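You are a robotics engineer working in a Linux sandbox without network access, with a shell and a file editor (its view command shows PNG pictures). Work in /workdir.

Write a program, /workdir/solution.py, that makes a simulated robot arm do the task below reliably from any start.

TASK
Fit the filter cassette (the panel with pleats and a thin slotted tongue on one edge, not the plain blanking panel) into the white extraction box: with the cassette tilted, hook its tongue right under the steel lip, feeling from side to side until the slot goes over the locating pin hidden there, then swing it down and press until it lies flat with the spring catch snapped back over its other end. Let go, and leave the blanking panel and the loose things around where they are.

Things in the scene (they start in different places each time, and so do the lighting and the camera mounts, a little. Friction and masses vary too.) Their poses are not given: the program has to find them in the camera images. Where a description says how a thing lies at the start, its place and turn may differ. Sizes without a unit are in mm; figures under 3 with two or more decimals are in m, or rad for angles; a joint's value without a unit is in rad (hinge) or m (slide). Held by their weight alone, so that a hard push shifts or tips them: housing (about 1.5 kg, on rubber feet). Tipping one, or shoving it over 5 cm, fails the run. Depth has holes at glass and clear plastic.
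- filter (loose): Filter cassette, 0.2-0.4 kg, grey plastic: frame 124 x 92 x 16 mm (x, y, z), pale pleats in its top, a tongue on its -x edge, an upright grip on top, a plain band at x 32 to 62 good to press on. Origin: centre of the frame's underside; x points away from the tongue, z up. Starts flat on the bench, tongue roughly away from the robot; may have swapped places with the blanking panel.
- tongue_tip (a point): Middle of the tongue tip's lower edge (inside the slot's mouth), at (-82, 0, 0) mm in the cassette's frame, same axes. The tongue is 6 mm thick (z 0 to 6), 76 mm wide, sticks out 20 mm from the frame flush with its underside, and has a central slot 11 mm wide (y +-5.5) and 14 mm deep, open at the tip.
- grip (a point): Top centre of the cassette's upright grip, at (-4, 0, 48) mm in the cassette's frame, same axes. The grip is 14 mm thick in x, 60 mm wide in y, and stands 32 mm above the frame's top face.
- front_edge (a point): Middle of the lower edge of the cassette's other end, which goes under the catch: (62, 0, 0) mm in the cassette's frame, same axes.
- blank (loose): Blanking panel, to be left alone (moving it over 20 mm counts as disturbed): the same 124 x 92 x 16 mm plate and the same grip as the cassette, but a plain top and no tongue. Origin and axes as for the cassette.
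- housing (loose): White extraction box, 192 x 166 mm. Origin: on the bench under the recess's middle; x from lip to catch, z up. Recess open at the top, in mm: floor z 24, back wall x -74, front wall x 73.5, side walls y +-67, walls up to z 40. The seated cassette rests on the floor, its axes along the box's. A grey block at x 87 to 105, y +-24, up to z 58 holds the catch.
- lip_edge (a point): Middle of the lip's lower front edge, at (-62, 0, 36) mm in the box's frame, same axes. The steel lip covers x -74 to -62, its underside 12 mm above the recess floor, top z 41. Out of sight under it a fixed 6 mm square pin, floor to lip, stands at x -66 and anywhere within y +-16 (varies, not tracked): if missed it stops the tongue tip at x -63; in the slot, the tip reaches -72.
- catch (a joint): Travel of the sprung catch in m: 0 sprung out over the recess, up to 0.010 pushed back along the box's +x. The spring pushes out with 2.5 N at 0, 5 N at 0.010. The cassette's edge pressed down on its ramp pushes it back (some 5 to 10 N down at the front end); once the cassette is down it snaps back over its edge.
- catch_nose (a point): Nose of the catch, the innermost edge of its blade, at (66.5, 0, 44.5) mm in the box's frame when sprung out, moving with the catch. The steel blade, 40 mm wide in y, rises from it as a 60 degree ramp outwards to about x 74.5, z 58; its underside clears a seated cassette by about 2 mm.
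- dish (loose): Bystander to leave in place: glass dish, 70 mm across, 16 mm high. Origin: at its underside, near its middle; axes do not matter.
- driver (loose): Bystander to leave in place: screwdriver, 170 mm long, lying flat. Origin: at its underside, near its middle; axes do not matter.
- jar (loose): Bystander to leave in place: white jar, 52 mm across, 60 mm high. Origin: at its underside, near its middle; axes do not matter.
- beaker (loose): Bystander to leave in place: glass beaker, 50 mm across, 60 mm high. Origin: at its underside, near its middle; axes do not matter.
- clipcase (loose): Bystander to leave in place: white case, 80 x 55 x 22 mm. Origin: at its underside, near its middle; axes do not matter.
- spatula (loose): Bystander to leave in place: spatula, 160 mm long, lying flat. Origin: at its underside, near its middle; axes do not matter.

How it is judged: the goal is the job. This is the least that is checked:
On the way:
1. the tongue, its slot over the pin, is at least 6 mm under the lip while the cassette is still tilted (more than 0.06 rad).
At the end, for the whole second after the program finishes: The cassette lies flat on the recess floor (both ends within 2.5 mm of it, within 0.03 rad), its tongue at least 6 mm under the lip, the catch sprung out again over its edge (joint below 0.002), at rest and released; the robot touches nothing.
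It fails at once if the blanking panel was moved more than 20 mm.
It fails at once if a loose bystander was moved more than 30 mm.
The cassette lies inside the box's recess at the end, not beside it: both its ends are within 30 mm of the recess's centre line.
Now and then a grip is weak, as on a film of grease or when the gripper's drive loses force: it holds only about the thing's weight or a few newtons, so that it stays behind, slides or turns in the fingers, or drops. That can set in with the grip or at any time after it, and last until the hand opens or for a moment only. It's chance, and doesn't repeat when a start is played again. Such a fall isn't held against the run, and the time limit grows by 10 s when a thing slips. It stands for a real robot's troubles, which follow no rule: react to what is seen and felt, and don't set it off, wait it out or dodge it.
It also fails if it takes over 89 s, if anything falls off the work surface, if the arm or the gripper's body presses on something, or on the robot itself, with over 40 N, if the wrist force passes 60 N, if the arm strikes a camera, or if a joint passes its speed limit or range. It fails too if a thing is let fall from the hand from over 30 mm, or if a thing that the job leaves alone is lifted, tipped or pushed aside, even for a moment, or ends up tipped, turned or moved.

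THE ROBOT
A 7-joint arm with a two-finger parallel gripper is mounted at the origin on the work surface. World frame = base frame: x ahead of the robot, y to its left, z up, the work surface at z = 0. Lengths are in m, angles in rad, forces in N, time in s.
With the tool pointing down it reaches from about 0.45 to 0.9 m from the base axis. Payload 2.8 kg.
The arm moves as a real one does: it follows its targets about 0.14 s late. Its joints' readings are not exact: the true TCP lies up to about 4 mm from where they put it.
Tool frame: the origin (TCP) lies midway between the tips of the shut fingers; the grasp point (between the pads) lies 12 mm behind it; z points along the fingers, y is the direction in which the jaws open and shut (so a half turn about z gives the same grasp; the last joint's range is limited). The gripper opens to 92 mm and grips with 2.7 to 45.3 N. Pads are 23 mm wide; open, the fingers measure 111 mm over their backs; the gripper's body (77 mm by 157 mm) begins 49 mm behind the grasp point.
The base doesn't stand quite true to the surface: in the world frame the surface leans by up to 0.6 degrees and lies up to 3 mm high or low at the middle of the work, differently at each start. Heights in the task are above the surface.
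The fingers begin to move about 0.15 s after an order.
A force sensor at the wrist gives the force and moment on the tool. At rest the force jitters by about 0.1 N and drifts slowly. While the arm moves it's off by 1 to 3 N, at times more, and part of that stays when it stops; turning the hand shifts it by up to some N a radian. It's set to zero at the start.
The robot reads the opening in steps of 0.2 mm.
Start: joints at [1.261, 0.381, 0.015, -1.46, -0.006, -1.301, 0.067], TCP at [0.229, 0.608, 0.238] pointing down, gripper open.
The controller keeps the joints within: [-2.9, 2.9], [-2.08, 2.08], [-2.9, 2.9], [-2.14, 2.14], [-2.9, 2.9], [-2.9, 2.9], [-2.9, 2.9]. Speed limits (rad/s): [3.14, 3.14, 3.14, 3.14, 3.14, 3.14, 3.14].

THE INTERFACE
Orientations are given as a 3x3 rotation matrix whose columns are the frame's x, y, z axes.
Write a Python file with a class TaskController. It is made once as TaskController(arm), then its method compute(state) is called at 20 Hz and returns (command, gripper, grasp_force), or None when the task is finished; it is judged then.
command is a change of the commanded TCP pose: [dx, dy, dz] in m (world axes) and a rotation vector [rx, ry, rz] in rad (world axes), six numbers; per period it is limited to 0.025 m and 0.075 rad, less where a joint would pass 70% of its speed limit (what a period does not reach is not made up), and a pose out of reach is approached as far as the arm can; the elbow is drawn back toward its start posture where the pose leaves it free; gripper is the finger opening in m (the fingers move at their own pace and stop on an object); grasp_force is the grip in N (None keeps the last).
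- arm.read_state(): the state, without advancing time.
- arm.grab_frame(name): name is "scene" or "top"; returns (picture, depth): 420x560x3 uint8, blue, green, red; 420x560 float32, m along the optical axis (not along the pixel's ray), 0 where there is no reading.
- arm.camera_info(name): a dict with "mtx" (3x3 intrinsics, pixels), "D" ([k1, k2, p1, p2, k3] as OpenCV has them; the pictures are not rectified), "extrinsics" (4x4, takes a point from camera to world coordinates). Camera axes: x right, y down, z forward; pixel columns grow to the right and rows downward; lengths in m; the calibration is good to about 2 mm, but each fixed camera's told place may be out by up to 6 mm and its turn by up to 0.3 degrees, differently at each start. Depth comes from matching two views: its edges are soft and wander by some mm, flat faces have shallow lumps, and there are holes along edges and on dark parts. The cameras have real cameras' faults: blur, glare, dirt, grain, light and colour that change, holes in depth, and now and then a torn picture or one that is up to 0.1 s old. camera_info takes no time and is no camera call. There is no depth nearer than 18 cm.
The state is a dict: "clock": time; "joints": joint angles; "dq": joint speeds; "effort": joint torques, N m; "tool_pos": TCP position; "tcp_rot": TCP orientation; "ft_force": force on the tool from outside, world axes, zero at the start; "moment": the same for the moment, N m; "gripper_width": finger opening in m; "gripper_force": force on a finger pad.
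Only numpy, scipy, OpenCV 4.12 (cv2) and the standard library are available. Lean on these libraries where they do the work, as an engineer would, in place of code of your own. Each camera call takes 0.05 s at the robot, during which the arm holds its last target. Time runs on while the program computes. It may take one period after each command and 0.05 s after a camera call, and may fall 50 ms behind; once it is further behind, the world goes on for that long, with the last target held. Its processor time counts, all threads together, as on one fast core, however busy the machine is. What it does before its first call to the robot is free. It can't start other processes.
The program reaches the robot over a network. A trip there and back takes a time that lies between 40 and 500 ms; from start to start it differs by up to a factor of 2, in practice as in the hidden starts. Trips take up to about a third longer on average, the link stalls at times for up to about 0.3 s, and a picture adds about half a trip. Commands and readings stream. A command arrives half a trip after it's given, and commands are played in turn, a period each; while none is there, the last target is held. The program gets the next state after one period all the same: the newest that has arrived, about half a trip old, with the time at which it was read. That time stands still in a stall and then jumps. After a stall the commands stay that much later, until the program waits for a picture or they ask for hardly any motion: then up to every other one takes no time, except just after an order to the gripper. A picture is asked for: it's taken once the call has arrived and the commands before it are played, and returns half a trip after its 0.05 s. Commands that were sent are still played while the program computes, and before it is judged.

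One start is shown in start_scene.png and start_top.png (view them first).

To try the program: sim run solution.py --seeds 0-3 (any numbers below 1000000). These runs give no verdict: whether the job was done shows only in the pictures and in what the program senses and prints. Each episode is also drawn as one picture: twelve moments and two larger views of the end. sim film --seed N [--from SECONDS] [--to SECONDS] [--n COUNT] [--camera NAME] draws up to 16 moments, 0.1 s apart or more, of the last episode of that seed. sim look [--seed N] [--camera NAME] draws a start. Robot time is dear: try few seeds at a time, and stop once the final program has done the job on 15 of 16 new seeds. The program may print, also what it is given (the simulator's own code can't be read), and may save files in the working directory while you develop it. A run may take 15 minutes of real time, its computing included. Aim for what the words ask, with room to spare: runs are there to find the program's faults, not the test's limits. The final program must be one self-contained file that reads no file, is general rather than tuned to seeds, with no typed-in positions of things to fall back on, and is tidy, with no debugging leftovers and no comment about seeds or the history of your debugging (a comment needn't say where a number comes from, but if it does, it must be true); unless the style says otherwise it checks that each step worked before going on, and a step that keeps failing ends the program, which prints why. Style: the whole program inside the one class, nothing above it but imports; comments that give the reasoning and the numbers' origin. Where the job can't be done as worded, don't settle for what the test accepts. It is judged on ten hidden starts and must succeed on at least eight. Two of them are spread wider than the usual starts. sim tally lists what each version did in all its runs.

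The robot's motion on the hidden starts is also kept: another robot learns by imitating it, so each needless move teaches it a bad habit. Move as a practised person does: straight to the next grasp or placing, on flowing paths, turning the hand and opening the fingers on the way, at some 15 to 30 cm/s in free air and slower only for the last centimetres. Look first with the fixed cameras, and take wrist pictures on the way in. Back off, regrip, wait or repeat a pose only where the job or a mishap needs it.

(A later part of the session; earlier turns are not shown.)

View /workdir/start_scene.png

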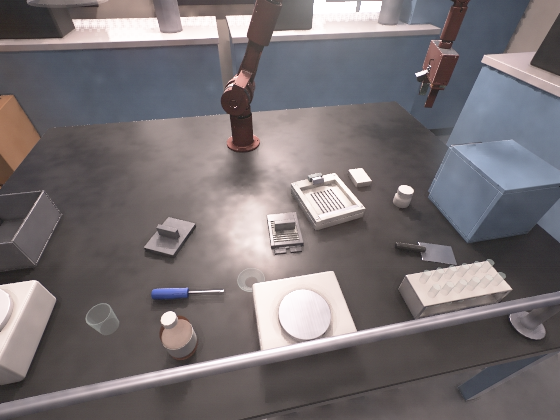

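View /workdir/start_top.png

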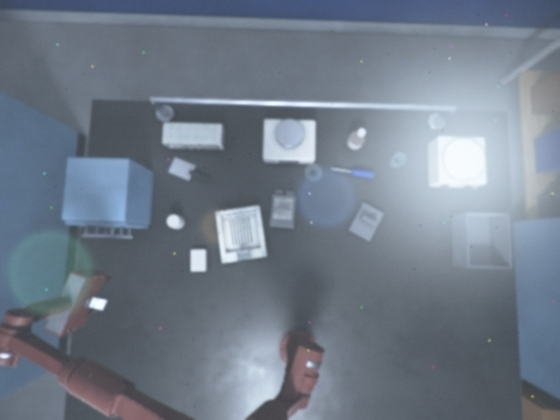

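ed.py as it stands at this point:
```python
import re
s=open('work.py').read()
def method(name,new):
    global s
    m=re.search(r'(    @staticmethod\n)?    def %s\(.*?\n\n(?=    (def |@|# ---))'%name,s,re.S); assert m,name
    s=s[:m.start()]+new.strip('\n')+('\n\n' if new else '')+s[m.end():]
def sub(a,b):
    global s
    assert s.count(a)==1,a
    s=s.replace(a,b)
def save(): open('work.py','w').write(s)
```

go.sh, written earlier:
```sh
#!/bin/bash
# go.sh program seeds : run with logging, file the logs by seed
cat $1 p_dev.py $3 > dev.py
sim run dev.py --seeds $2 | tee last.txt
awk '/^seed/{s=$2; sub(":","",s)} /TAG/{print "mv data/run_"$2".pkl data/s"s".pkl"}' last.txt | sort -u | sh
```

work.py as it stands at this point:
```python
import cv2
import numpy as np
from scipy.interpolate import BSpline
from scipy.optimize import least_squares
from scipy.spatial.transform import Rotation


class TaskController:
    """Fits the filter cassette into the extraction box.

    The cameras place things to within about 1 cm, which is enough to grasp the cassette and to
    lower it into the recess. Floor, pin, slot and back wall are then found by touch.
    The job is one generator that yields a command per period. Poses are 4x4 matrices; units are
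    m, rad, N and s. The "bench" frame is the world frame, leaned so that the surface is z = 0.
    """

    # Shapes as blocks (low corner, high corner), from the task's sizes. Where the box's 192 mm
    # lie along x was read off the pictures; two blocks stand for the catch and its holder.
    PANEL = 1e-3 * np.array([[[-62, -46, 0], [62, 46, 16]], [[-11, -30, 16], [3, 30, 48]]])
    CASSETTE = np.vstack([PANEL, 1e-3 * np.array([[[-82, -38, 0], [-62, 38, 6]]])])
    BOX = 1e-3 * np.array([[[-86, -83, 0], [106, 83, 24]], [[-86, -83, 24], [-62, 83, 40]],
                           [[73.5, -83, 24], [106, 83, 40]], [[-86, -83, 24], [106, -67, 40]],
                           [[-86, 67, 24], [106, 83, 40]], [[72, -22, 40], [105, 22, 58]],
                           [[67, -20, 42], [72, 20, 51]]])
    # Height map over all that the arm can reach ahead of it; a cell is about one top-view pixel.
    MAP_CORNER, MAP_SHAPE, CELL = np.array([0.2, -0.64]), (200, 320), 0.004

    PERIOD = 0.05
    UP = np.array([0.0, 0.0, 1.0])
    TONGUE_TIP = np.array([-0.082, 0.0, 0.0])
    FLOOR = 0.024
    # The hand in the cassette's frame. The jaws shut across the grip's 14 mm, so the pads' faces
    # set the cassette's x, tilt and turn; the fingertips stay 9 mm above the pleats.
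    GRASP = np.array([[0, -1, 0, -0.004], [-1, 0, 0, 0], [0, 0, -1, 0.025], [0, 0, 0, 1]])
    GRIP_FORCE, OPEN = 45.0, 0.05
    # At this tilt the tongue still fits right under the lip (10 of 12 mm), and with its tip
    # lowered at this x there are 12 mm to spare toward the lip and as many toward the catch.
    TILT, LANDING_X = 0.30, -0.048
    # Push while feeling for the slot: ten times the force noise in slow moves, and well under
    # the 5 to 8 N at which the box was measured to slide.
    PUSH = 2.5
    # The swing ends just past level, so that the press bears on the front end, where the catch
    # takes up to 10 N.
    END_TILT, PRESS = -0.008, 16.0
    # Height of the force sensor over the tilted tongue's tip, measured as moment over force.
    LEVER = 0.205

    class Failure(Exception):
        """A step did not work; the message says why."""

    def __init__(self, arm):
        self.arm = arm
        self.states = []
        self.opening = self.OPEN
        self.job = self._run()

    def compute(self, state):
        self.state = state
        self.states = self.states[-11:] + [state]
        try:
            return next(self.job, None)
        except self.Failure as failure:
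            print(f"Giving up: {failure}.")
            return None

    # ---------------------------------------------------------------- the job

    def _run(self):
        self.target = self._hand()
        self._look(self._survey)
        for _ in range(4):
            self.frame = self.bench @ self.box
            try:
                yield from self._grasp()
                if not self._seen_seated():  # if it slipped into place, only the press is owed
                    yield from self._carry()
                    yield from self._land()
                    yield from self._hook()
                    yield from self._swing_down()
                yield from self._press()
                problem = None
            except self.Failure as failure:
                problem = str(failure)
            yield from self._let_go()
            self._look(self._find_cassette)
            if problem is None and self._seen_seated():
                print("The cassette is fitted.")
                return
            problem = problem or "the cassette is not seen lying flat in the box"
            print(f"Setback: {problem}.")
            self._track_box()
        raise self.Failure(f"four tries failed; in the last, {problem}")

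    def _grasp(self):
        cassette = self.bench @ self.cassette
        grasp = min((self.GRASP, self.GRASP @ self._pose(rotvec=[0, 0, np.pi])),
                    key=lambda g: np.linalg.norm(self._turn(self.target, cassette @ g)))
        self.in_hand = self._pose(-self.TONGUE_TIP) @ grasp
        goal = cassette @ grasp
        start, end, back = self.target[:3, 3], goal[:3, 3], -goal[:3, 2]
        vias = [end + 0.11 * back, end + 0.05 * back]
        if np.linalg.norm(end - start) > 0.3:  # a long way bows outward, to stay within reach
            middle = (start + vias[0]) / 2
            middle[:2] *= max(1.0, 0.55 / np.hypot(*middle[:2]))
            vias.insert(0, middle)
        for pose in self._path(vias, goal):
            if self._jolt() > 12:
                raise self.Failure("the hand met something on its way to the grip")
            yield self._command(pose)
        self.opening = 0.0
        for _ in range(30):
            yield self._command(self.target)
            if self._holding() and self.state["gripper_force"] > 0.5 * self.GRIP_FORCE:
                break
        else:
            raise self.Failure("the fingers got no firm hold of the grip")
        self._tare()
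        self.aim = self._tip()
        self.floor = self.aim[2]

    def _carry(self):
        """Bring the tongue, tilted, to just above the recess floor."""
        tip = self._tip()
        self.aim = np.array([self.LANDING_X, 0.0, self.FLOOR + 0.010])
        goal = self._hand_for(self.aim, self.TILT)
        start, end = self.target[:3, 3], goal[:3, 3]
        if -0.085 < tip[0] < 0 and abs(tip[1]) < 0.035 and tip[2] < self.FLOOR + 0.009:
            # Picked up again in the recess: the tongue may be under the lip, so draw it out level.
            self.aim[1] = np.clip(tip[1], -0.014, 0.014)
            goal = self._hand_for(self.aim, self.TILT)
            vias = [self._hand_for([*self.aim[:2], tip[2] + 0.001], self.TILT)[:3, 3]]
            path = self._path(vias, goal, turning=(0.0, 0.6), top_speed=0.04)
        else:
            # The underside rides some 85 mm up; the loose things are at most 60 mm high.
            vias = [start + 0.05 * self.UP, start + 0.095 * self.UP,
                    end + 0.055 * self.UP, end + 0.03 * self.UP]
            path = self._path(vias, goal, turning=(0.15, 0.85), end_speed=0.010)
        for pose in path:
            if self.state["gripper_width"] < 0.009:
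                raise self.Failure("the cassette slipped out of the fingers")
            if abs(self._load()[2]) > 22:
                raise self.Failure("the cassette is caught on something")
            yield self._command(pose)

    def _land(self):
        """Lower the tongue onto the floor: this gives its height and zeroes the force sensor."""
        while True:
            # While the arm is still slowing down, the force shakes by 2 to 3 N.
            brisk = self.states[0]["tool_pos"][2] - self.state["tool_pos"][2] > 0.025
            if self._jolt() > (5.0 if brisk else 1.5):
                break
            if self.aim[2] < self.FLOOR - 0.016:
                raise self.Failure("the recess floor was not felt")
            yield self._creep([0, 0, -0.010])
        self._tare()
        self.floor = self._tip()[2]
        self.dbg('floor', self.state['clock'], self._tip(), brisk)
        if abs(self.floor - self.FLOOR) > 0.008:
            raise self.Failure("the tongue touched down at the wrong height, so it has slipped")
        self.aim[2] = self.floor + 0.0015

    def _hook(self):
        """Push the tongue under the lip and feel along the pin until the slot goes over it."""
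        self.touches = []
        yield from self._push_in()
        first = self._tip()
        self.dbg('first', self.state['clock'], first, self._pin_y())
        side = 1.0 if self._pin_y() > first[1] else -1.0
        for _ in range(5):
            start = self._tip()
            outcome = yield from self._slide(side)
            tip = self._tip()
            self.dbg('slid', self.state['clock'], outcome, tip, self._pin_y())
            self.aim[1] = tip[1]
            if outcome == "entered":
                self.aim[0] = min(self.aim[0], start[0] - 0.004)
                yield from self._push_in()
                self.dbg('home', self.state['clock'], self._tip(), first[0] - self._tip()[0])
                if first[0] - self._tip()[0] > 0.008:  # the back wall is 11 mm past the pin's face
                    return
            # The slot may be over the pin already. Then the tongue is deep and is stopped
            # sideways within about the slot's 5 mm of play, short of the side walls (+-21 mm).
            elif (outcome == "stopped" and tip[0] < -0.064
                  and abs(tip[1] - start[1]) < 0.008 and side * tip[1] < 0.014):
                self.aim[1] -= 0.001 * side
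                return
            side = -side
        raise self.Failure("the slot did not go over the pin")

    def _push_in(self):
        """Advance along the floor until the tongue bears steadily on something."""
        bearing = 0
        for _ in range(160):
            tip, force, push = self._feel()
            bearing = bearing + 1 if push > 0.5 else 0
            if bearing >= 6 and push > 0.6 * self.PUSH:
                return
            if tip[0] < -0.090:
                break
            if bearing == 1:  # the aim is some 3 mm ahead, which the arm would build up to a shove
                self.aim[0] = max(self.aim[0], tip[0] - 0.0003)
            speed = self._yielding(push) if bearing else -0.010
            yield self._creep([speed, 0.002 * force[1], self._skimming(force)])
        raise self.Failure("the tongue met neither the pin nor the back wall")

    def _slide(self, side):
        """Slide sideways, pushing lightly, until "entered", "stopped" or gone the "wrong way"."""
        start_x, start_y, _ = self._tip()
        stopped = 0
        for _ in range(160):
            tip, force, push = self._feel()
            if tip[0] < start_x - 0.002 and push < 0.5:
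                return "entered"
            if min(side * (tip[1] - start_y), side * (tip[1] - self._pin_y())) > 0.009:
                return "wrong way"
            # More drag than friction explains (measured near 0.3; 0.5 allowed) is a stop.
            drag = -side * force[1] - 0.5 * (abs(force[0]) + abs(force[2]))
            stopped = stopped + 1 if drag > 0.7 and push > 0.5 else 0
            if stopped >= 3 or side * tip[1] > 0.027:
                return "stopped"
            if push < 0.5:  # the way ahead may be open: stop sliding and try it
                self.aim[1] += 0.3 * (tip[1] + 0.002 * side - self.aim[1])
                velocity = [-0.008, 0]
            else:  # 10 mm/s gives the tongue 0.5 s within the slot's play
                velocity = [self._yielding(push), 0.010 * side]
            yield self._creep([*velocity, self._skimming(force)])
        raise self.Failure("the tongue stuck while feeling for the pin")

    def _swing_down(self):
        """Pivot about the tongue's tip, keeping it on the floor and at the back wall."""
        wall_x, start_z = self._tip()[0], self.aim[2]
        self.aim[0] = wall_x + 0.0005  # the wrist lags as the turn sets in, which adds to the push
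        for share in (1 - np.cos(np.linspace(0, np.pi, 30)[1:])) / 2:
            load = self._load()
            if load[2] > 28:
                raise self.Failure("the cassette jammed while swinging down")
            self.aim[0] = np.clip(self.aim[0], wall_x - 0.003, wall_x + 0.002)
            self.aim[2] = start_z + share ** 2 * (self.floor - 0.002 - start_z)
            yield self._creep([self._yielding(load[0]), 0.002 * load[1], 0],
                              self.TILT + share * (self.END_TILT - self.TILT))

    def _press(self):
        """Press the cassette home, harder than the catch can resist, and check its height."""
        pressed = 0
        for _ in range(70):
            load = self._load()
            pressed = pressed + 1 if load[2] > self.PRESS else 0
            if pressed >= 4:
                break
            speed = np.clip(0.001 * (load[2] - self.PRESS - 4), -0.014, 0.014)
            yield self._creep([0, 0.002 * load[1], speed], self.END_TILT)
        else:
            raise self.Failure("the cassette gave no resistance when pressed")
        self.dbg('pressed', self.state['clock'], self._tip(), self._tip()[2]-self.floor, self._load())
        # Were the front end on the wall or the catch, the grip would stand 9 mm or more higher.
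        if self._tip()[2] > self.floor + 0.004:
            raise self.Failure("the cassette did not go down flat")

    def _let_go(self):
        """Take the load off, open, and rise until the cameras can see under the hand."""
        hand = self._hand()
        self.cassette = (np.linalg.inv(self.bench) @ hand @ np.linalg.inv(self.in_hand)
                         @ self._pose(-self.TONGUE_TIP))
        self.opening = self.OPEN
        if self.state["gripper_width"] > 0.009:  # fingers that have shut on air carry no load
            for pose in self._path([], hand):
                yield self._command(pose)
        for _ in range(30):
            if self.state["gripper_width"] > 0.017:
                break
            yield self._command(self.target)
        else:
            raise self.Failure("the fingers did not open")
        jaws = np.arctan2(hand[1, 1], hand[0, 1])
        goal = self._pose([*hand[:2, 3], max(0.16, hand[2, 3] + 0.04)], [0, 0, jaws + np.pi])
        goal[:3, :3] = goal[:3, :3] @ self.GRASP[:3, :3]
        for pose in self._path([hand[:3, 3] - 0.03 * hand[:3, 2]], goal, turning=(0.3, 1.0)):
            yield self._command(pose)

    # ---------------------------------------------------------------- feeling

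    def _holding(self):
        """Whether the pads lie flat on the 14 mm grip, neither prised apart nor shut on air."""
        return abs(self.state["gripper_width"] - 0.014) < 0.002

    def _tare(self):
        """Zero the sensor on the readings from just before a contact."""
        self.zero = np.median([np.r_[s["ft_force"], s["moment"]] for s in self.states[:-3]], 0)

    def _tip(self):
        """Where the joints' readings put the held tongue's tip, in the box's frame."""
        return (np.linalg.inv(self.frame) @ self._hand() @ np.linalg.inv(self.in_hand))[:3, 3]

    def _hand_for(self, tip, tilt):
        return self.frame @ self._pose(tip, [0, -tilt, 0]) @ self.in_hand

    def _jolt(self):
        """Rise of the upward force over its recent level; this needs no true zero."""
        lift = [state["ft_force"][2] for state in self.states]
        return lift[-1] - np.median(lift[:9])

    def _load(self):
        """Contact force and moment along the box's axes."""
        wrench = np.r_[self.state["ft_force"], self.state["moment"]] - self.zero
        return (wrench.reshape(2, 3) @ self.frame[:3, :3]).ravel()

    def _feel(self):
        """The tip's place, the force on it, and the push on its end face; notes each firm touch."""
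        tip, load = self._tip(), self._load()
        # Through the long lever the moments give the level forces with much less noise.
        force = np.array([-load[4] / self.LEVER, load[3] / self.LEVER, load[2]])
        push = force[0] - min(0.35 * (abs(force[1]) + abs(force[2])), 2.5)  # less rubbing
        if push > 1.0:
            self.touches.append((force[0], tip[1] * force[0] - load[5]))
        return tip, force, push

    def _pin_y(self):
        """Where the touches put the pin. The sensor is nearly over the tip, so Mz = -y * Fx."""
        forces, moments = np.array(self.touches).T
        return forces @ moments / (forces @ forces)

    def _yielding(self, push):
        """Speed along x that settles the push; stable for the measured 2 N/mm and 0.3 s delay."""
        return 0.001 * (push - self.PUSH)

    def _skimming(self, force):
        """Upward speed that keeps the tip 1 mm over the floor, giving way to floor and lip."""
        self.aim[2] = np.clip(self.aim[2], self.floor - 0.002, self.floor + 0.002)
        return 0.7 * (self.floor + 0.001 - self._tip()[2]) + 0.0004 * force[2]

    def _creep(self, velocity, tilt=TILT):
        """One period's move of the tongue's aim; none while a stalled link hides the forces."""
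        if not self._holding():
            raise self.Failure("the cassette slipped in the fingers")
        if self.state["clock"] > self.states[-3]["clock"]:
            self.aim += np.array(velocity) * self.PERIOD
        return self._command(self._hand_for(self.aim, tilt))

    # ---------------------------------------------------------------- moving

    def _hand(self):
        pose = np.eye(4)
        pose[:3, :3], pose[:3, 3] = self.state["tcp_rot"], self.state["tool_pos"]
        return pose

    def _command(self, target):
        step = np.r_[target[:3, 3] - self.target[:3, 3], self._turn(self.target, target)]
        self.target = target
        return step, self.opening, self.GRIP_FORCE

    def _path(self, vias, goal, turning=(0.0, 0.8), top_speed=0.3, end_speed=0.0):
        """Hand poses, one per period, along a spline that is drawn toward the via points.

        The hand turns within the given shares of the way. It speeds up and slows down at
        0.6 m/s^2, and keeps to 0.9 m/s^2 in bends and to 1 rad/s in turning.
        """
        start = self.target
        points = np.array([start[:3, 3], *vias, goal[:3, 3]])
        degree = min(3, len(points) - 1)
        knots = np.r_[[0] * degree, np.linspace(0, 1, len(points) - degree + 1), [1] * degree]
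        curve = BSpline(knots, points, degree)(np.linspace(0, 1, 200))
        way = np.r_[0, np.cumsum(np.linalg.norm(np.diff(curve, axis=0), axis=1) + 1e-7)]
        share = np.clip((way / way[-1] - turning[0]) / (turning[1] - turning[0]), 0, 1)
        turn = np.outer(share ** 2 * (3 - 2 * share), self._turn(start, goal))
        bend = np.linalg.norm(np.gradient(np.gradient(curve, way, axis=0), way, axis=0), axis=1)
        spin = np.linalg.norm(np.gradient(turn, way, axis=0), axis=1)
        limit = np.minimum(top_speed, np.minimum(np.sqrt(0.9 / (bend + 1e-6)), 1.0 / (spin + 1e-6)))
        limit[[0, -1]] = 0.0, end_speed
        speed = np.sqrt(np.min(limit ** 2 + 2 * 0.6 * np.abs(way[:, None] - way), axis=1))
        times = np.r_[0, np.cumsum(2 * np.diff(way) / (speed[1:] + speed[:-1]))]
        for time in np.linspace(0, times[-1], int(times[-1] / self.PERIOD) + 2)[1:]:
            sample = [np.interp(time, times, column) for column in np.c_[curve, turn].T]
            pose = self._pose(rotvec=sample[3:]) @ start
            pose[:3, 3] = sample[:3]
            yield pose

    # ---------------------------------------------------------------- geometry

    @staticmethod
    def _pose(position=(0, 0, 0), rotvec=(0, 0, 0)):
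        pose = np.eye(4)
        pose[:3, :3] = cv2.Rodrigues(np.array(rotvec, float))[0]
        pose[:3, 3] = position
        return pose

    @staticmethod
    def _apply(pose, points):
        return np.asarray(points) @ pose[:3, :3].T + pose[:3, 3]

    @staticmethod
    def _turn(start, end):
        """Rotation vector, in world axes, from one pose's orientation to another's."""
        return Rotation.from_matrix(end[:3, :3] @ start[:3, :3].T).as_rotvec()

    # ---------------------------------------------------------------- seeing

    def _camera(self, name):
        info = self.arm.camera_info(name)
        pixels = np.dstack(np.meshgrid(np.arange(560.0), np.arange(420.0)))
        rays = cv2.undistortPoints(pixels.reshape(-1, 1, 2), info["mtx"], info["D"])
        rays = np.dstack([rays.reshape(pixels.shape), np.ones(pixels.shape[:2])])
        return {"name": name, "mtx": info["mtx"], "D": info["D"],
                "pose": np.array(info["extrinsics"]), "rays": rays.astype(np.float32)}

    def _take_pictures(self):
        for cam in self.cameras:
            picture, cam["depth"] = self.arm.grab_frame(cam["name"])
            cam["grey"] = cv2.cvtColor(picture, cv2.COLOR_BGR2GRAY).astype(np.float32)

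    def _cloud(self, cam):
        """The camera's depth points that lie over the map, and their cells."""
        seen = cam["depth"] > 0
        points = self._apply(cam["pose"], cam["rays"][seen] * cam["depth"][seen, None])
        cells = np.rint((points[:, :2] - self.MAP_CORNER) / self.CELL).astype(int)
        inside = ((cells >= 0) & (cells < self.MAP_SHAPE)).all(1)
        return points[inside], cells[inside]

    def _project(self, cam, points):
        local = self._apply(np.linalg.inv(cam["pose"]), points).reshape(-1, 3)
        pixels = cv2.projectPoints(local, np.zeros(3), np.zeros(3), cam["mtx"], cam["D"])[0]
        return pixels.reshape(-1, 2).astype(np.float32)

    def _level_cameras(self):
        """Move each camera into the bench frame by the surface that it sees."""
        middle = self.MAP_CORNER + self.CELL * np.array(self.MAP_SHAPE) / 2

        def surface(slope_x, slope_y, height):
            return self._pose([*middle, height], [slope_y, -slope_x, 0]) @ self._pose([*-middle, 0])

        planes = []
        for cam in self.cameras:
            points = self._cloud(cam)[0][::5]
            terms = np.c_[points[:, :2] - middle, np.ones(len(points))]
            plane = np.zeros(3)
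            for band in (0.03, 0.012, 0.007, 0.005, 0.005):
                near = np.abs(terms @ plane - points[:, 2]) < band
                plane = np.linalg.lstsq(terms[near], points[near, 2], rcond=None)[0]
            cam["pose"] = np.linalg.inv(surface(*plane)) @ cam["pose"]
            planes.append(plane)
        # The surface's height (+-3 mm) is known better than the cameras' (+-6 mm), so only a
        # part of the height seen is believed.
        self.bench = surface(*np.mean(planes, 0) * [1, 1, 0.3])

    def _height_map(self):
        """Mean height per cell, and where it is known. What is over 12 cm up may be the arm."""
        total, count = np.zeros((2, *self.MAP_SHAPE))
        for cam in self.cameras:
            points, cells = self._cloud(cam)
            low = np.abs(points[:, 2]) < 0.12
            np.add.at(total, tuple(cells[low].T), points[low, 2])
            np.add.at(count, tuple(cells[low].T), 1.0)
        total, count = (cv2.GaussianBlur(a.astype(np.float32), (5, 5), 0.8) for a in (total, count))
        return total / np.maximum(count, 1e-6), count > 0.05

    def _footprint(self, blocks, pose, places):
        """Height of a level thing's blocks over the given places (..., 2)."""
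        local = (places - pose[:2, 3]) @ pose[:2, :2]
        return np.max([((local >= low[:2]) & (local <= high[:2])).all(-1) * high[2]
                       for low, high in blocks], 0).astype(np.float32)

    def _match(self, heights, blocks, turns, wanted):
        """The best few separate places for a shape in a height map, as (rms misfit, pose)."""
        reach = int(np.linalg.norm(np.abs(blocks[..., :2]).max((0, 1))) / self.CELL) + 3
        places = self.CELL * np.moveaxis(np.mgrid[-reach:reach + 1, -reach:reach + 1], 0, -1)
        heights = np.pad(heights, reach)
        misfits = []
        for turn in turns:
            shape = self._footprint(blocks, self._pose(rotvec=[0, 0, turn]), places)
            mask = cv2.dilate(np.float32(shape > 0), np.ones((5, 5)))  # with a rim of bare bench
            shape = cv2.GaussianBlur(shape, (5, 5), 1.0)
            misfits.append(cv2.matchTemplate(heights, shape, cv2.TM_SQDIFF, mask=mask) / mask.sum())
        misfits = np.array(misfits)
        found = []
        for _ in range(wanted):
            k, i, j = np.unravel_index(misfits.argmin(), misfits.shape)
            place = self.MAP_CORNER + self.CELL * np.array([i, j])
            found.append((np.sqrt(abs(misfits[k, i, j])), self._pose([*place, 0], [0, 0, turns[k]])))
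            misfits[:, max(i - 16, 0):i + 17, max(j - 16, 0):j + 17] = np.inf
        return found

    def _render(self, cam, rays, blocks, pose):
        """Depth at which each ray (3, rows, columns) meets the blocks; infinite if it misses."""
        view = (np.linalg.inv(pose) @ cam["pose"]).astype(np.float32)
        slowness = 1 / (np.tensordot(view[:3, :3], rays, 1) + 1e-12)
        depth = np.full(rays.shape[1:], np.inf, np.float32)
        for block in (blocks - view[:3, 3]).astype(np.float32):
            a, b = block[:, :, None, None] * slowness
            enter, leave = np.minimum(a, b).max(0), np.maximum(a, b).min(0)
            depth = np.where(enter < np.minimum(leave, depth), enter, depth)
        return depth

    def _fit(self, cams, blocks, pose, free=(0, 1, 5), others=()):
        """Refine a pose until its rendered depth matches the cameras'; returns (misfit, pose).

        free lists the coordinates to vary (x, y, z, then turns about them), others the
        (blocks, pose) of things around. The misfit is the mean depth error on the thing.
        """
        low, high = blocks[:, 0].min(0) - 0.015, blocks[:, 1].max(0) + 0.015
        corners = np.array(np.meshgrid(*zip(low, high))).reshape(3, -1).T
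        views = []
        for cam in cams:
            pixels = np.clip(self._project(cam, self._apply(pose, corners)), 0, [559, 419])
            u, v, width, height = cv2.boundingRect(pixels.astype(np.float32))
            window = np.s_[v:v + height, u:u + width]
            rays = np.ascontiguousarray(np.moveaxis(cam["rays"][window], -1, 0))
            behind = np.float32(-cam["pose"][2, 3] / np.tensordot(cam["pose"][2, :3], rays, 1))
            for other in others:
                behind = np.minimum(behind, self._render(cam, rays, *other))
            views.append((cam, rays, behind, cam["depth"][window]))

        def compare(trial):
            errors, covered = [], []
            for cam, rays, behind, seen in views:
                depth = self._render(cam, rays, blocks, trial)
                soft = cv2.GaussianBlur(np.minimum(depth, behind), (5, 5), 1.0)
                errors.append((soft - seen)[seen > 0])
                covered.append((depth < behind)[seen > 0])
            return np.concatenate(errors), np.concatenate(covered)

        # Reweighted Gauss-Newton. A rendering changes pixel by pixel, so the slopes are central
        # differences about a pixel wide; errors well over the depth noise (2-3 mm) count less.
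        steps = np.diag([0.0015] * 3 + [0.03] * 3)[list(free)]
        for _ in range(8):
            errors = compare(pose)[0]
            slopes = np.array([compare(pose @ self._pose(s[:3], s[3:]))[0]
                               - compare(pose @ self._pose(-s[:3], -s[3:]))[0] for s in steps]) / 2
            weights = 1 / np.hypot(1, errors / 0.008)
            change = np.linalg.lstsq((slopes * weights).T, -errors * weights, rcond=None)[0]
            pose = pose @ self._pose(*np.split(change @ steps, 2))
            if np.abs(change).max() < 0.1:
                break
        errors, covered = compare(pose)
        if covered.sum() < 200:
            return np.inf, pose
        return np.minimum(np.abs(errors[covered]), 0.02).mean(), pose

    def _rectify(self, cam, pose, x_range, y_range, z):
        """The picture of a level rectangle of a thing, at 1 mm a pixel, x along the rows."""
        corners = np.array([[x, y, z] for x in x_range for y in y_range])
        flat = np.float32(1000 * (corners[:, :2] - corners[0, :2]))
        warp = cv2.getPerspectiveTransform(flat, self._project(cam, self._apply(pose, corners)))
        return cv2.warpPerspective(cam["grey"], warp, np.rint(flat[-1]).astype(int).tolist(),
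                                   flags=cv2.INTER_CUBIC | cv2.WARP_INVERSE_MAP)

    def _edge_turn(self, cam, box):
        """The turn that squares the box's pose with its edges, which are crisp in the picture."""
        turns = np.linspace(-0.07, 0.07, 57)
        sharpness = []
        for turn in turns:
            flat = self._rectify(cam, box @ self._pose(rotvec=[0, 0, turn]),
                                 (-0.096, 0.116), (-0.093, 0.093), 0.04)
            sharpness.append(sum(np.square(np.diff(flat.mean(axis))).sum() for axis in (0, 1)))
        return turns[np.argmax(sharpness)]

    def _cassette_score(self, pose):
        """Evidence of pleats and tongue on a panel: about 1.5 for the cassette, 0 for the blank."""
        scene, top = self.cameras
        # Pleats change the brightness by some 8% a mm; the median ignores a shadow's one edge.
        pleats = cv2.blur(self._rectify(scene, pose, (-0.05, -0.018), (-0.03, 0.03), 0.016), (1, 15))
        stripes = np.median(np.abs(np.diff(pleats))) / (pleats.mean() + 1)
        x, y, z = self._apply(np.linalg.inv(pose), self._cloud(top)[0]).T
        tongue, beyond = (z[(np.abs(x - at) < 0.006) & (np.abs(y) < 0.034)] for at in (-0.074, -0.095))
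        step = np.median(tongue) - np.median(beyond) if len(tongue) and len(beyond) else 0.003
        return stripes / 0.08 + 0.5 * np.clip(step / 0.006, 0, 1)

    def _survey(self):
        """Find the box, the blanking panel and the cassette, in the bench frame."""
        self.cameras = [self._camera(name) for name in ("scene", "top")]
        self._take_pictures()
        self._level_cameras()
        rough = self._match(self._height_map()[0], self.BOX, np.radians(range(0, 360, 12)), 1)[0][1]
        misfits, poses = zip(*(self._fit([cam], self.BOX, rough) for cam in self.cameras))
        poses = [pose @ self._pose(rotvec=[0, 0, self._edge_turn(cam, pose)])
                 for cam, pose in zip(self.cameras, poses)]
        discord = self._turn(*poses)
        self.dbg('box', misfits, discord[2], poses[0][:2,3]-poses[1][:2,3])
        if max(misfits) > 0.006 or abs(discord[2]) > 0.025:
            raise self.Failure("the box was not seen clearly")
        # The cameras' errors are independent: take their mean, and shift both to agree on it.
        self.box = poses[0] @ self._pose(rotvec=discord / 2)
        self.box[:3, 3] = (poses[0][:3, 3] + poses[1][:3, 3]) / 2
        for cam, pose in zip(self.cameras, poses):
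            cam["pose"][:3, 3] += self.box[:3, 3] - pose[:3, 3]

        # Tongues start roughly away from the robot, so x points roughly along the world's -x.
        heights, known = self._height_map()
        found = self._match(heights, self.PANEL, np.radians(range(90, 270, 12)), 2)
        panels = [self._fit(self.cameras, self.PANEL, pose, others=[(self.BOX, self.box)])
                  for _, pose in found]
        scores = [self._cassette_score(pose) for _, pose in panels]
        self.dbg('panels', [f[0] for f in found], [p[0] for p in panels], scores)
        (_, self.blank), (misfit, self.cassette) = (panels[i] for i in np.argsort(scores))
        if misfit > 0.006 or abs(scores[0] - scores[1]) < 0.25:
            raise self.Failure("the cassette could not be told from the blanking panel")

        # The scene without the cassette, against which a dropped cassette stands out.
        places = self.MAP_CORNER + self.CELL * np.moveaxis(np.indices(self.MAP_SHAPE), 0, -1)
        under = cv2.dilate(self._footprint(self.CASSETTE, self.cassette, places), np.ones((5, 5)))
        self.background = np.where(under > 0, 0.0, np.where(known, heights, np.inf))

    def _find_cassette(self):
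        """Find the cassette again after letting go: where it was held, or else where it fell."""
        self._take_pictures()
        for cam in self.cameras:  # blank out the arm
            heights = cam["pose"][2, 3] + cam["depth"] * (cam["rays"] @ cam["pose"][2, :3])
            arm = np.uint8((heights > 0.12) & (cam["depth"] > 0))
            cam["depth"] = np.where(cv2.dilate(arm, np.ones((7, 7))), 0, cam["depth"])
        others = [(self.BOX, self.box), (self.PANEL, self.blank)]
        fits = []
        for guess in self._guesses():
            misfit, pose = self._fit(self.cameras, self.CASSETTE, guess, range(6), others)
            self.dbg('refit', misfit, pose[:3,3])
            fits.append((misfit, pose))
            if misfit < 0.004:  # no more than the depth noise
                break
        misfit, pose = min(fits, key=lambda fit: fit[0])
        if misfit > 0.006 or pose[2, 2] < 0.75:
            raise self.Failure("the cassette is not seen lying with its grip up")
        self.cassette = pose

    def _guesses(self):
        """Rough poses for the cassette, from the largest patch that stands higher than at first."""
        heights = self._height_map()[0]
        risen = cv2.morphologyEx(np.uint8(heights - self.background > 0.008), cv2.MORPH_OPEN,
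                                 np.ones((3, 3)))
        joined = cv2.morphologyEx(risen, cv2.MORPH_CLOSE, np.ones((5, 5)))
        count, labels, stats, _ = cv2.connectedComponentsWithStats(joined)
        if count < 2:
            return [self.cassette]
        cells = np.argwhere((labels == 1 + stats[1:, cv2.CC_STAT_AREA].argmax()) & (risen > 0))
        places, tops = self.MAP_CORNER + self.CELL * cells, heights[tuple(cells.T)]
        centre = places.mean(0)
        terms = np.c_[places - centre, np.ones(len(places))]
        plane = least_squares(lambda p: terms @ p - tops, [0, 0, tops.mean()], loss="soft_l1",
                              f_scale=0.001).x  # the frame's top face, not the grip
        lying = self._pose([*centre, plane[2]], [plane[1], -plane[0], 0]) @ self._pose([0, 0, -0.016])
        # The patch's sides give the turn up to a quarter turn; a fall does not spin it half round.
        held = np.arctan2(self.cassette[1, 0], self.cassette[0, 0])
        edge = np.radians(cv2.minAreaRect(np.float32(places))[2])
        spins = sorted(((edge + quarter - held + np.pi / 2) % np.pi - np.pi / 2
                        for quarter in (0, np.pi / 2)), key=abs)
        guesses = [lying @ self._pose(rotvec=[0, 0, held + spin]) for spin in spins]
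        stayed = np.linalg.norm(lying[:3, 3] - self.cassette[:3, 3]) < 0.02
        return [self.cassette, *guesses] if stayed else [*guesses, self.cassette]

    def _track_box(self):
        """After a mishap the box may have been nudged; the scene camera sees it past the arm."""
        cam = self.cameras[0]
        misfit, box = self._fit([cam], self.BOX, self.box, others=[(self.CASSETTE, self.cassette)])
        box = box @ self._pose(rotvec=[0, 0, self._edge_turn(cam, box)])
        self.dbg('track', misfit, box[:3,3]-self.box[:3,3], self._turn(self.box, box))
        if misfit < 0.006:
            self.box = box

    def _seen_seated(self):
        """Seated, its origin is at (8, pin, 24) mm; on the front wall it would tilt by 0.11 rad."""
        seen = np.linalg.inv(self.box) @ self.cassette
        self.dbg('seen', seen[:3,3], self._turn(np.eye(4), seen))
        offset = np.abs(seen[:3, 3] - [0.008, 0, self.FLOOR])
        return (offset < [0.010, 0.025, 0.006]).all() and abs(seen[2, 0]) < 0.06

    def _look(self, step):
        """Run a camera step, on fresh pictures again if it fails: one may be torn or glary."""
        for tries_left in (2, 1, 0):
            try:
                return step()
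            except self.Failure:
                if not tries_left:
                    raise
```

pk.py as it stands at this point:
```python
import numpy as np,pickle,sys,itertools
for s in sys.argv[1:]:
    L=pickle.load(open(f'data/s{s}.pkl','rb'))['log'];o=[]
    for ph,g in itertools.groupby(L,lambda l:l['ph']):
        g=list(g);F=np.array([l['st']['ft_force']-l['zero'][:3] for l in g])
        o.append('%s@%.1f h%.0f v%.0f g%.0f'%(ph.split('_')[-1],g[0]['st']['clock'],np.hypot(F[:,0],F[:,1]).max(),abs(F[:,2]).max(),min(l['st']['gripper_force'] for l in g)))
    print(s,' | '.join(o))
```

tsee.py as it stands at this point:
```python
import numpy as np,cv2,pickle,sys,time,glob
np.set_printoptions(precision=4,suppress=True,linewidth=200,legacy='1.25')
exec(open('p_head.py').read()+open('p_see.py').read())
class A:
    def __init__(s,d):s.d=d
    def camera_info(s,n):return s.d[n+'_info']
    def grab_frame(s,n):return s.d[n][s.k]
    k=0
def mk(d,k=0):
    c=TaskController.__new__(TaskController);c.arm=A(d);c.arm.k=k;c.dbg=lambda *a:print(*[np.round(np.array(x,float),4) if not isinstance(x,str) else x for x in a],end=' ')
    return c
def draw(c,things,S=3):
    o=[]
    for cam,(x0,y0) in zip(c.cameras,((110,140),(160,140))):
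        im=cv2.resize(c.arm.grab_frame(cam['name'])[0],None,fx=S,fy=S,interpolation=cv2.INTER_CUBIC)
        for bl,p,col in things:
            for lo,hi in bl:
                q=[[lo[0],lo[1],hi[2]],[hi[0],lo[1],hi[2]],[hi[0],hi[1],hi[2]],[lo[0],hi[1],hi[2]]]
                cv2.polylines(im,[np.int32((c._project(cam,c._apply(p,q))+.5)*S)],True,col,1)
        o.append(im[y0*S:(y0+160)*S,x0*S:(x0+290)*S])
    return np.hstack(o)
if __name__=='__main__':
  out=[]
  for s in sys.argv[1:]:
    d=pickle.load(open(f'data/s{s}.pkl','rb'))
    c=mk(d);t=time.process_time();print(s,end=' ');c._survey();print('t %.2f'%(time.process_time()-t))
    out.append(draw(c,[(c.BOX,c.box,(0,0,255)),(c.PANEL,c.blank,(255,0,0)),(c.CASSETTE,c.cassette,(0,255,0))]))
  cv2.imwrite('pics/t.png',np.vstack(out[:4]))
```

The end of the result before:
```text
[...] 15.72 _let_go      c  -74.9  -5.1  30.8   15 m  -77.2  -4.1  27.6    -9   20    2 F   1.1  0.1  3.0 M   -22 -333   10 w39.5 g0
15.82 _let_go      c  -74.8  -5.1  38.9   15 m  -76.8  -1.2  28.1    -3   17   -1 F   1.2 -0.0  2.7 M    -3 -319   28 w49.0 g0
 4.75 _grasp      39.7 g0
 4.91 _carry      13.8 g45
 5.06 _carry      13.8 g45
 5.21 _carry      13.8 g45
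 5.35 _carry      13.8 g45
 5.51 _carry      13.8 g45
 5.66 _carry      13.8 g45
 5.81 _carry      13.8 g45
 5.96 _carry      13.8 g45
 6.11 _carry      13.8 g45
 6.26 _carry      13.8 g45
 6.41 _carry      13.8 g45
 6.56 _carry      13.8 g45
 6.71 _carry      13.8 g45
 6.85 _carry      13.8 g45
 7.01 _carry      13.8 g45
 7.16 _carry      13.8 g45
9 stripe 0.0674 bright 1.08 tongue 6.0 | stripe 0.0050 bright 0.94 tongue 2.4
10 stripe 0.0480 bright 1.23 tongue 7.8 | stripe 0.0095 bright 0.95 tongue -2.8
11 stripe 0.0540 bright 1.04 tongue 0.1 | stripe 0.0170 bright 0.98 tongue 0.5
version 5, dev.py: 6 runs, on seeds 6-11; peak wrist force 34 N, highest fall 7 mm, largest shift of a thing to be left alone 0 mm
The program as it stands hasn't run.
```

```bash
cd /workdir; cp data/s6.pkl data/s6a.pkl; cp data/s10.pkl data/s10a.pkl; python3 - <<'E'
from ed import *
method('_land','''
    def _land(self):
        """Lower the tongue onto the floor: this gives its height and zeroes the force sensor."""
        while True:
            # Moving briskly shakes the force by 3 N or more, so a light touch is only believed
            # once the arm has slowed down, and at a height where the floor can be.
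            brisk = np.linalg.norm(self.states[-5]["tool_pos"] - self.state["tool_pos"]) > 0.008
            high = self._tip()[2] > self.FLOOR + 0.009
            if self._jolt() > (8.0 if brisk or high else 1.5):
                break
            if self.aim[2] < self.FLOOR - 0.016:
                raise self.Failure("the recess floor was not felt")
            yield self._creep([0, 0, -0.010])
        self._tare()
        self.floor = self._tip()[2]
        self.dbg('floor', self.state['clock'], self._tip(), brisk)
        if abs(self.floor - self.FLOOR) > 0.009:
            raise self.Failure("the tongue touched down at the wrong height")
        self.aim[2] = self.floor + 0.0015
''')
sub("self.FLOOR + 0.010]","self.FLOOR + 0.012]")
method('_hook','''
    def _hook(self):
        """Push the tongue under the lip and feel along the pin until the slot goes over it."""
        self.touches = []
        yield from self._push_in()
        first = self._tip()
        self.dbg('first', self.state['clock'], first, self._pin_y())
        side = 1.0 if self._pin_y() > first[1] else -1.0
        for _ in range(5):
            start = self._tip()
            outcome = yield from self._slide(side)
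            tip = self._tip()
            self.dbg('slid', self.state['clock'], outcome, tip, self._pin_y())
            self.aim[1] = tip[1] - 0.0005 * side
            if outcome == "entered":
                self.aim[0] = min(self.aim[0], start[0] - 0.004)
            if outcome != "wrong way":
                yield from self._push_in()
                self.dbg('home', self.state['clock'], self._tip(), first[0] - self._tip()[0])
            went_in = first[0] - self._tip()[0] > 0.008  # the back wall is 11 mm past the pin's face
            # The slot may have been over the pin from the first. Then the tongue is deep, and is
            # stopped sideways within about the slot's 5 mm of play, short of the side walls (21 mm).
            trapped = (outcome == "stopped" and self._tip()[0] < -0.065
                       and abs(tip[1] - start[1]) < 0.008 and side * tip[1] < 0.015)
            if went_in or trapped:
                return
            side = -side
        raise self.Failure("the slot did not go over the pin")
''')
sub('''(measured near 0.3; 0.5 allowed) is a stop.
            drag = -side * force[1] - 0.5 *''','''(measured near 0.3; 0.45 allowed) is a stop.
            drag = -side * force[1] - 0.45 *''')
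sub("drag > 0.7 and push > 0.5 else","drag > 0.6 else")
sub('''            if pressed >= 4:''','''            if pressed >= 2:''')
sub("np.clip(0.001 * (load[2] - self.PRESS - 4), -0.014, 0.014)","max(0.0007 * (load[2] - self.PRESS - 4), -0.012)")
sub('''        if not self._holding():
            raise self.Failure("the cassette slipped in the fingers")
        if self.state["clock"]''','''        self._check_not_lost()
        if self.state["clock"]''')
sub('''            if self.state["gripper_width"] < 0.009:
                raise self.Failure("the cassette slipped out of the fingers")
''','''            self._check_not_lost()
''')
sub('''    def _tare(self):''','''    def _check_not_lost(self):
        if self.state["gripper_width"] < 0.009:
            raise self.Failure("the cassette slipped out of the fingers")

    def _tare(self):''')
sub('''        tip, load = self._tip(), self._load()
''','''        if not self._holding():
            raise self.Failure("the cassette has come loose in the fingers")
        tip, load = self._tip(), self._load()
''')
sub("scores[1]) < 0.25:","scores[1]) < 0.15:")
sub("0.016), (1, 15))","0.016), (1, 25))")
sub("about 1.5 for the cassette, 0 for the blank","about 1.2 for the cassette, 0.2 for the blank")
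sub("for _ in range(8):\n            errors","for _ in range(12):\n            errors")
save()
E
cat > rf.py <<'E'
import numpy as np,cv2,pickle,sys,time
import tsee
exec(open('work.py').read()); tsee.TaskController=TaskController
out=[]
for s in sys.argv[1:]:
    d=pickle.load(open(f'data/s{s}.pkl','rb'));c=tsee.mk(d);c._survey();c.arm.k=1;print()
    l=[l for l in d['log'] if 'let_go' in l['ph']][0];c.state=l['st']
    c.cassette=np.linalg.inv(c.bench)@c._hand()@np.linalg.inv(l['in_hand'])@c._pose(-c.TONGUE_TIP)
    try:c._find_cassette()
    except Exception as e: print(e)
    c._seen_seated();print()
    out.append(tsee.draw(c,[(c.CASSETTE,c.cassette,(0,255,0))]))
cv2.imwrite('pics/t.png',np.vstack(out))
E
python3 rf.py 6a 10a
```

View /workdir/pics/t.png

```text
box [0.004  0.0029] 0.001 [ 0.0059 -0.0007] panels [0.0033 0.0034] [0.003  0.0037] [0.2762 1.4918] 
refit 0.0041 [0.4319 0.2505 0.0434] refit 0.0109 [0.4275 0.26   0.0383] refit 0.0143 [0.4103 0.2482 0.0711] seen [ 0.0255 -0.0022  0.0434] [ 0.0248 -0.2546 -0.0249] 
box [0.0034 0.0029] -0.0014 [0.0006 0.007 ] panels [0.0035 0.0037] [0.0038 0.0031] [1.085 0.135] 
refit 0.0033 [0.4056 0.2316 0.0446] seen [ 0.0255 -0.0007  0.0446] [-0.0002 -0.2496 -0.0016]
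```

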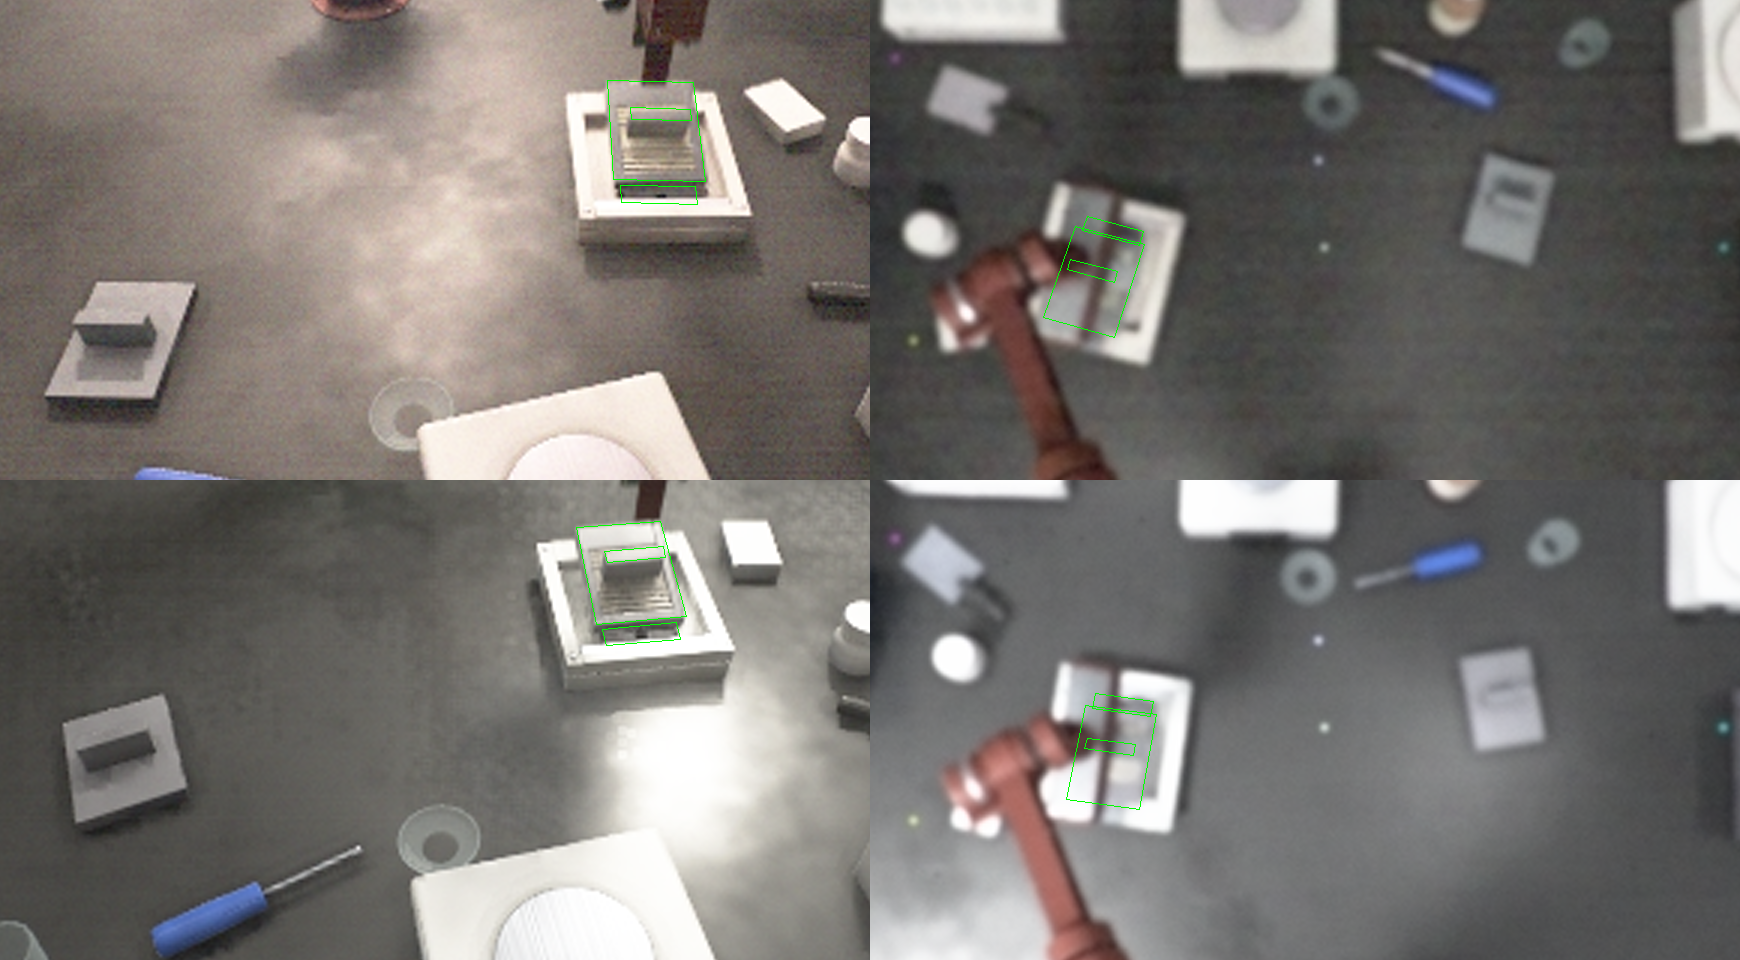

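```bash
cd /workdir; python3 - <<'E'
from ed import *
sub("for _ in range(12):\n            errors","for _ in range(25):\n            errors")
sub("np.abs(change).max() < 0.1:","np.abs(change).max() < 0.12:")
sub('''        for cam in self.cameras:
            picture,''','''        for cam in reversed(self.cameras):  # the sharper view last, when the hand has risen clear
            picture,''')
sub('''grip up")
        self.cassette = pose
''','''grip up")
        # Leans within the fit's error (about 0.04 rad) mean that it rests on something level.
        angles = Rotation.from_matrix(pose[:3, :3]).as_euler("xyz")
        angles[:2] *= np.abs(angles[:2]) > 0.06
        pose[:3, :3] = Rotation.from_euler("xyz", angles).as_matrix()
        self.cassette = pose
''')
save()
E
cat > fault.tpl <<'E'
_Dev=TaskController
class TaskController(_Dev):
    n=0; done=False
    def compute(s,st):
        r=super().compute(st)
        if r is None: return r
        ph=s.arm.d['log'][-1]['ph']
        if PHASE in ph or s.n: s.n+=1
        if s.n and 'let_go' in ph: s.done=True
        if s.n>AT and not s.done:
            if KIND=='weak': return r[0],r[1],2.7
            if s.n<AT+5: return r[0],0.03,r[2]
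        return r
E
f(){ (echo "PHASE,AT,KIND='$2',$3,'$4'"; cat fault.tpl) > f.py; echo "=== $*"; ./go.sh work.py $1 f.py | grep -v -e '^  printed' -e TAG -e ' run$' -e ' box \[' -e panels; }
f 12 carry 22 drop; f 13 carry 0 weak; f 14 slide 3 weak; f 10 carry 22 drop
```

```text
=== 12 carry 22 drop
seed 12: ran (65.73 s, 0.86 s of it while the program computed)
  peaks (forces smoothed over 0.04 s; joint_speed as a share of its limit): {'wrist_N': 24.32, 'joint_speed': 0.57}
    seen [-0.0834  0.3781  0.    ] [ 0.      0.     -0.1159]
    refit 0.0032 [0.446  0.0082 0.0086]
    Setback: the cassette slipped out of the fingers.
    track 0.0029 [0.0009 0.0004 0.    ] [0.     0.     0.0004]
    seen [-0.0169  0.1629  0.0086] [ 0.0041  0.1547 -0.0526]
    floor 13.7917 [-0.0461 -0.0049  0.033 ] 0.0
    first 15.7 [-0.0592 -0.0056  0.0412] 0.0316
    slid 19.1 stopped [-0.0591  0.0178  0.0421] 0.0372
    home 19.8 [-0.0594  0.0116  0.0416] 0.0003
    slid 20.75 wrong way [-0.0593  0.0021  0.0424] 0.0377
    slid 21.65 entered [-0.0627  0.0013  0.0401] 0.0356
    home 27.45 [-0.0717 -0.0025  0.0415] 0.0125
    pressed 28.9417 [-0.0786 -0.0024  0.052 ] 0.019 [-1.1108  0.5182 21.2715  0.0141 -1.4478  0.0229]
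    refit 0.0034 [0.4608 0.172  0.0436]
    Setback: the cassette did not go down flat.
    track 0.0034 [0.0113 0.0035 0.    ] [0.     0.     0.0526]
    seen [0.0213 0.0059 0.0436] [-0.0044 -0.2739 -0.032 ]
    floor 34.5917 [-0.0463 -0.0013  0.033 ] 0.0
    first 36.3333 [-0.0591 -0.0013  0.0413] 0.0356
    slid 38.2417 entered [-0.0621  0.0019  0.0397] 0.026
    home 42.4417 [-0.0712 -0.0015  0.0416] 0.012
    pressed 43.9417 [-0.0794  0.0011  0.0514] 0.0184 [-1.8648  1.0113 23.5712  0.1208 -1.5323  0.0175]
    refit 0.0033 [0.4721 0.169  0.0434]
    Setback: the cassette did not go down flat.
    track 0.0035 [0.0124 0.0023 0.    ] [0.     0.     0.0124]
    seen [0.0214 0.0111 0.0434] [ 0.0012 -0.2763  0.0085]
    floor 49.3667 [-0.0463  0.0009  0.033 ] 0.0
    first 51.2667 [-0.0589 -0.0003  0.0412] -0.0224
    slid 54.8667 stopped [-0.0589 -0.0268  0.0415] -0.0427
    home 55.1167 [-0.0596 -0.0273  0.0413] 0.0007
    slid 57.6167 wrong way [-0.0599 -0.0181  0.0414] -0.0435
    slid 58.625 stopped [-0.0595 -0.0273  0.0422] -0.0416
    home 58.8667 [-0.0596 -0.0272  0.0419] 0.0007
    slid 61.2167 wrong way [-0.0602 -0.018   0.0405] -0.0431
    slid 62.4167 stopped [-0.0598 -0.027   0.0425] -0.042
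    home 62.6583 [-0.0598 -0.027   0.0422] 0.001
    refit 0.003 [0.4819 0.2009 0.0436]
    Setback: the slot did not go over the pin.
    track 0.0032 [0.0009 0.0005 0.    ] [0.     0.     0.0004]
    Giving up: four tries failed; in the last, the slot did not go over the pin.
seed 12 drawn, picture: /workdir/pics/film_21_12.png
=== 13 carry 0 weak
seed 13: ran (26.02 s, 0.67 s of it while the program computed)
  peaks (forces smoothed over 0.04 s; joint_speed as a share of its limit): {'wrist_N': 18.87, 'joint_speed': 0.29}
    seen [-0.0396  0.3552  0.    ] [0.     0.     0.3584]
    floor 8.75 [-0.0518  0.0002  0.0245] 0.0
    first 10.2583 [-0.0624  0.      0.0278] 0.0142
    refit 0.0034 [0.553  0.1968 0.0439]
    Setback: the cassette has come loose in the fingers.
    track 0.0032 [ 0.0003 -0.0003  0.    ] [ 0.      0.     -0.0023]
    seen [ 0.0176 -0.0044  0.0439] [ 0.0007 -0.2655  0.0055]
    floor 16.025 [-0.0517 -0.0053  0.0261] 0.0
    first 17.625 [-0.0614 -0.0047  0.0289] 0.0176
    slid 19.4833 entered [-0.067   0.0118  0.0286] 0.0142
    home 20.425 [-0.0733  0.0117  0.0267] 0.0119
    pressed 22.825 [-0.0772  0.0126  0.0285] 0.0024 [ 5.9238  2.1479 16.891   0.5114 -2.1441 -0.0244]
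    refit 0.0029 [0.5582 0.175  0.0229]
    seen [0.005  0.0143 0.0229] [0.    0.    0.029]
    The cassette is fitted.
seed 13 drawn, picture: /workdir/pics/film_22_13.png
=== 14 slide 3 weak
seed 14: ran (22.59 s, 0.62 s of it while the program computed)
  peaks (forces smoothed over 0.04 s; joint_speed as a share of its limit): {'wrist_N': 28.86, 'joint_speed': 0.53}
    seen [0.1696 0.5496 0.    ] [ 0.      0.     -0.1125]
    floor 9.2917 [-0.049   0.0004  0.0289] 0.0
    first 12.5083 [-0.0747  0.0014  0.0299] 0.0264
    refit 0.003 [0.5639 0.2976 0.0234]
    Setback: the cassette has come loose in the fingers.
    track 0.0036 [ 0.0019 -0.0006  0.    ] [ 0.      0.     -0.0053]
    seen [0.0082 0.0012 0.0234] [0.     0.     0.0165]
    pressed 19.3 [-0.0738 -0.0007  0.014 ] -0.0119 [10.4478  0.4525 19.3991  0.1026 -2.4385 -0.0622]
    refit 0.0031 [0.5602 0.2964 0.0238]
    seen [0.0121 0.0014 0.0238] [0.     0.     0.0555]
    The cassette is fitted.
seed 14 drawn, picture: /workdir/pics/film_23_14.png
=== 10 carry 22 drop
seed 10: ran (12.36 s, 0.5 s of it while the program computed)
  peaks (forces smoothed over 0.04 s; joint_speed as a share of its limit): {'wrist_N': 59.33, 'joint_speed': 0.43}
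    seen [-0.0727  0.1766  0.    ] [ 0.      0.     -0.0375]
    refit 0.0034 [0.4205 0.2158 0.0242]
    Setback: the cassette slipped out of the fingers.
    track 0.0036 [0.0003 0.0003 0.    ] [ 0.      0.     -0.0001]
    seen [0.0097 0.0146 0.0242] [ 0.      0.     -0.0128]
    pressed 9.5667 [-0.0726  0.0171  0.0246] 0.0004 [ 8.8944 -1.0281 17.7065 -0.1056 -2.1799 -0.105 ]
    refit 0.0032 [0.4217 0.217  0.0244]
    seen [0.0086 0.0133 0.0244] [0.     0.     0.0191]
    The cassette is fitted.
seed 10 drawn, picture: /workdir/pics/film_24_10.png
```

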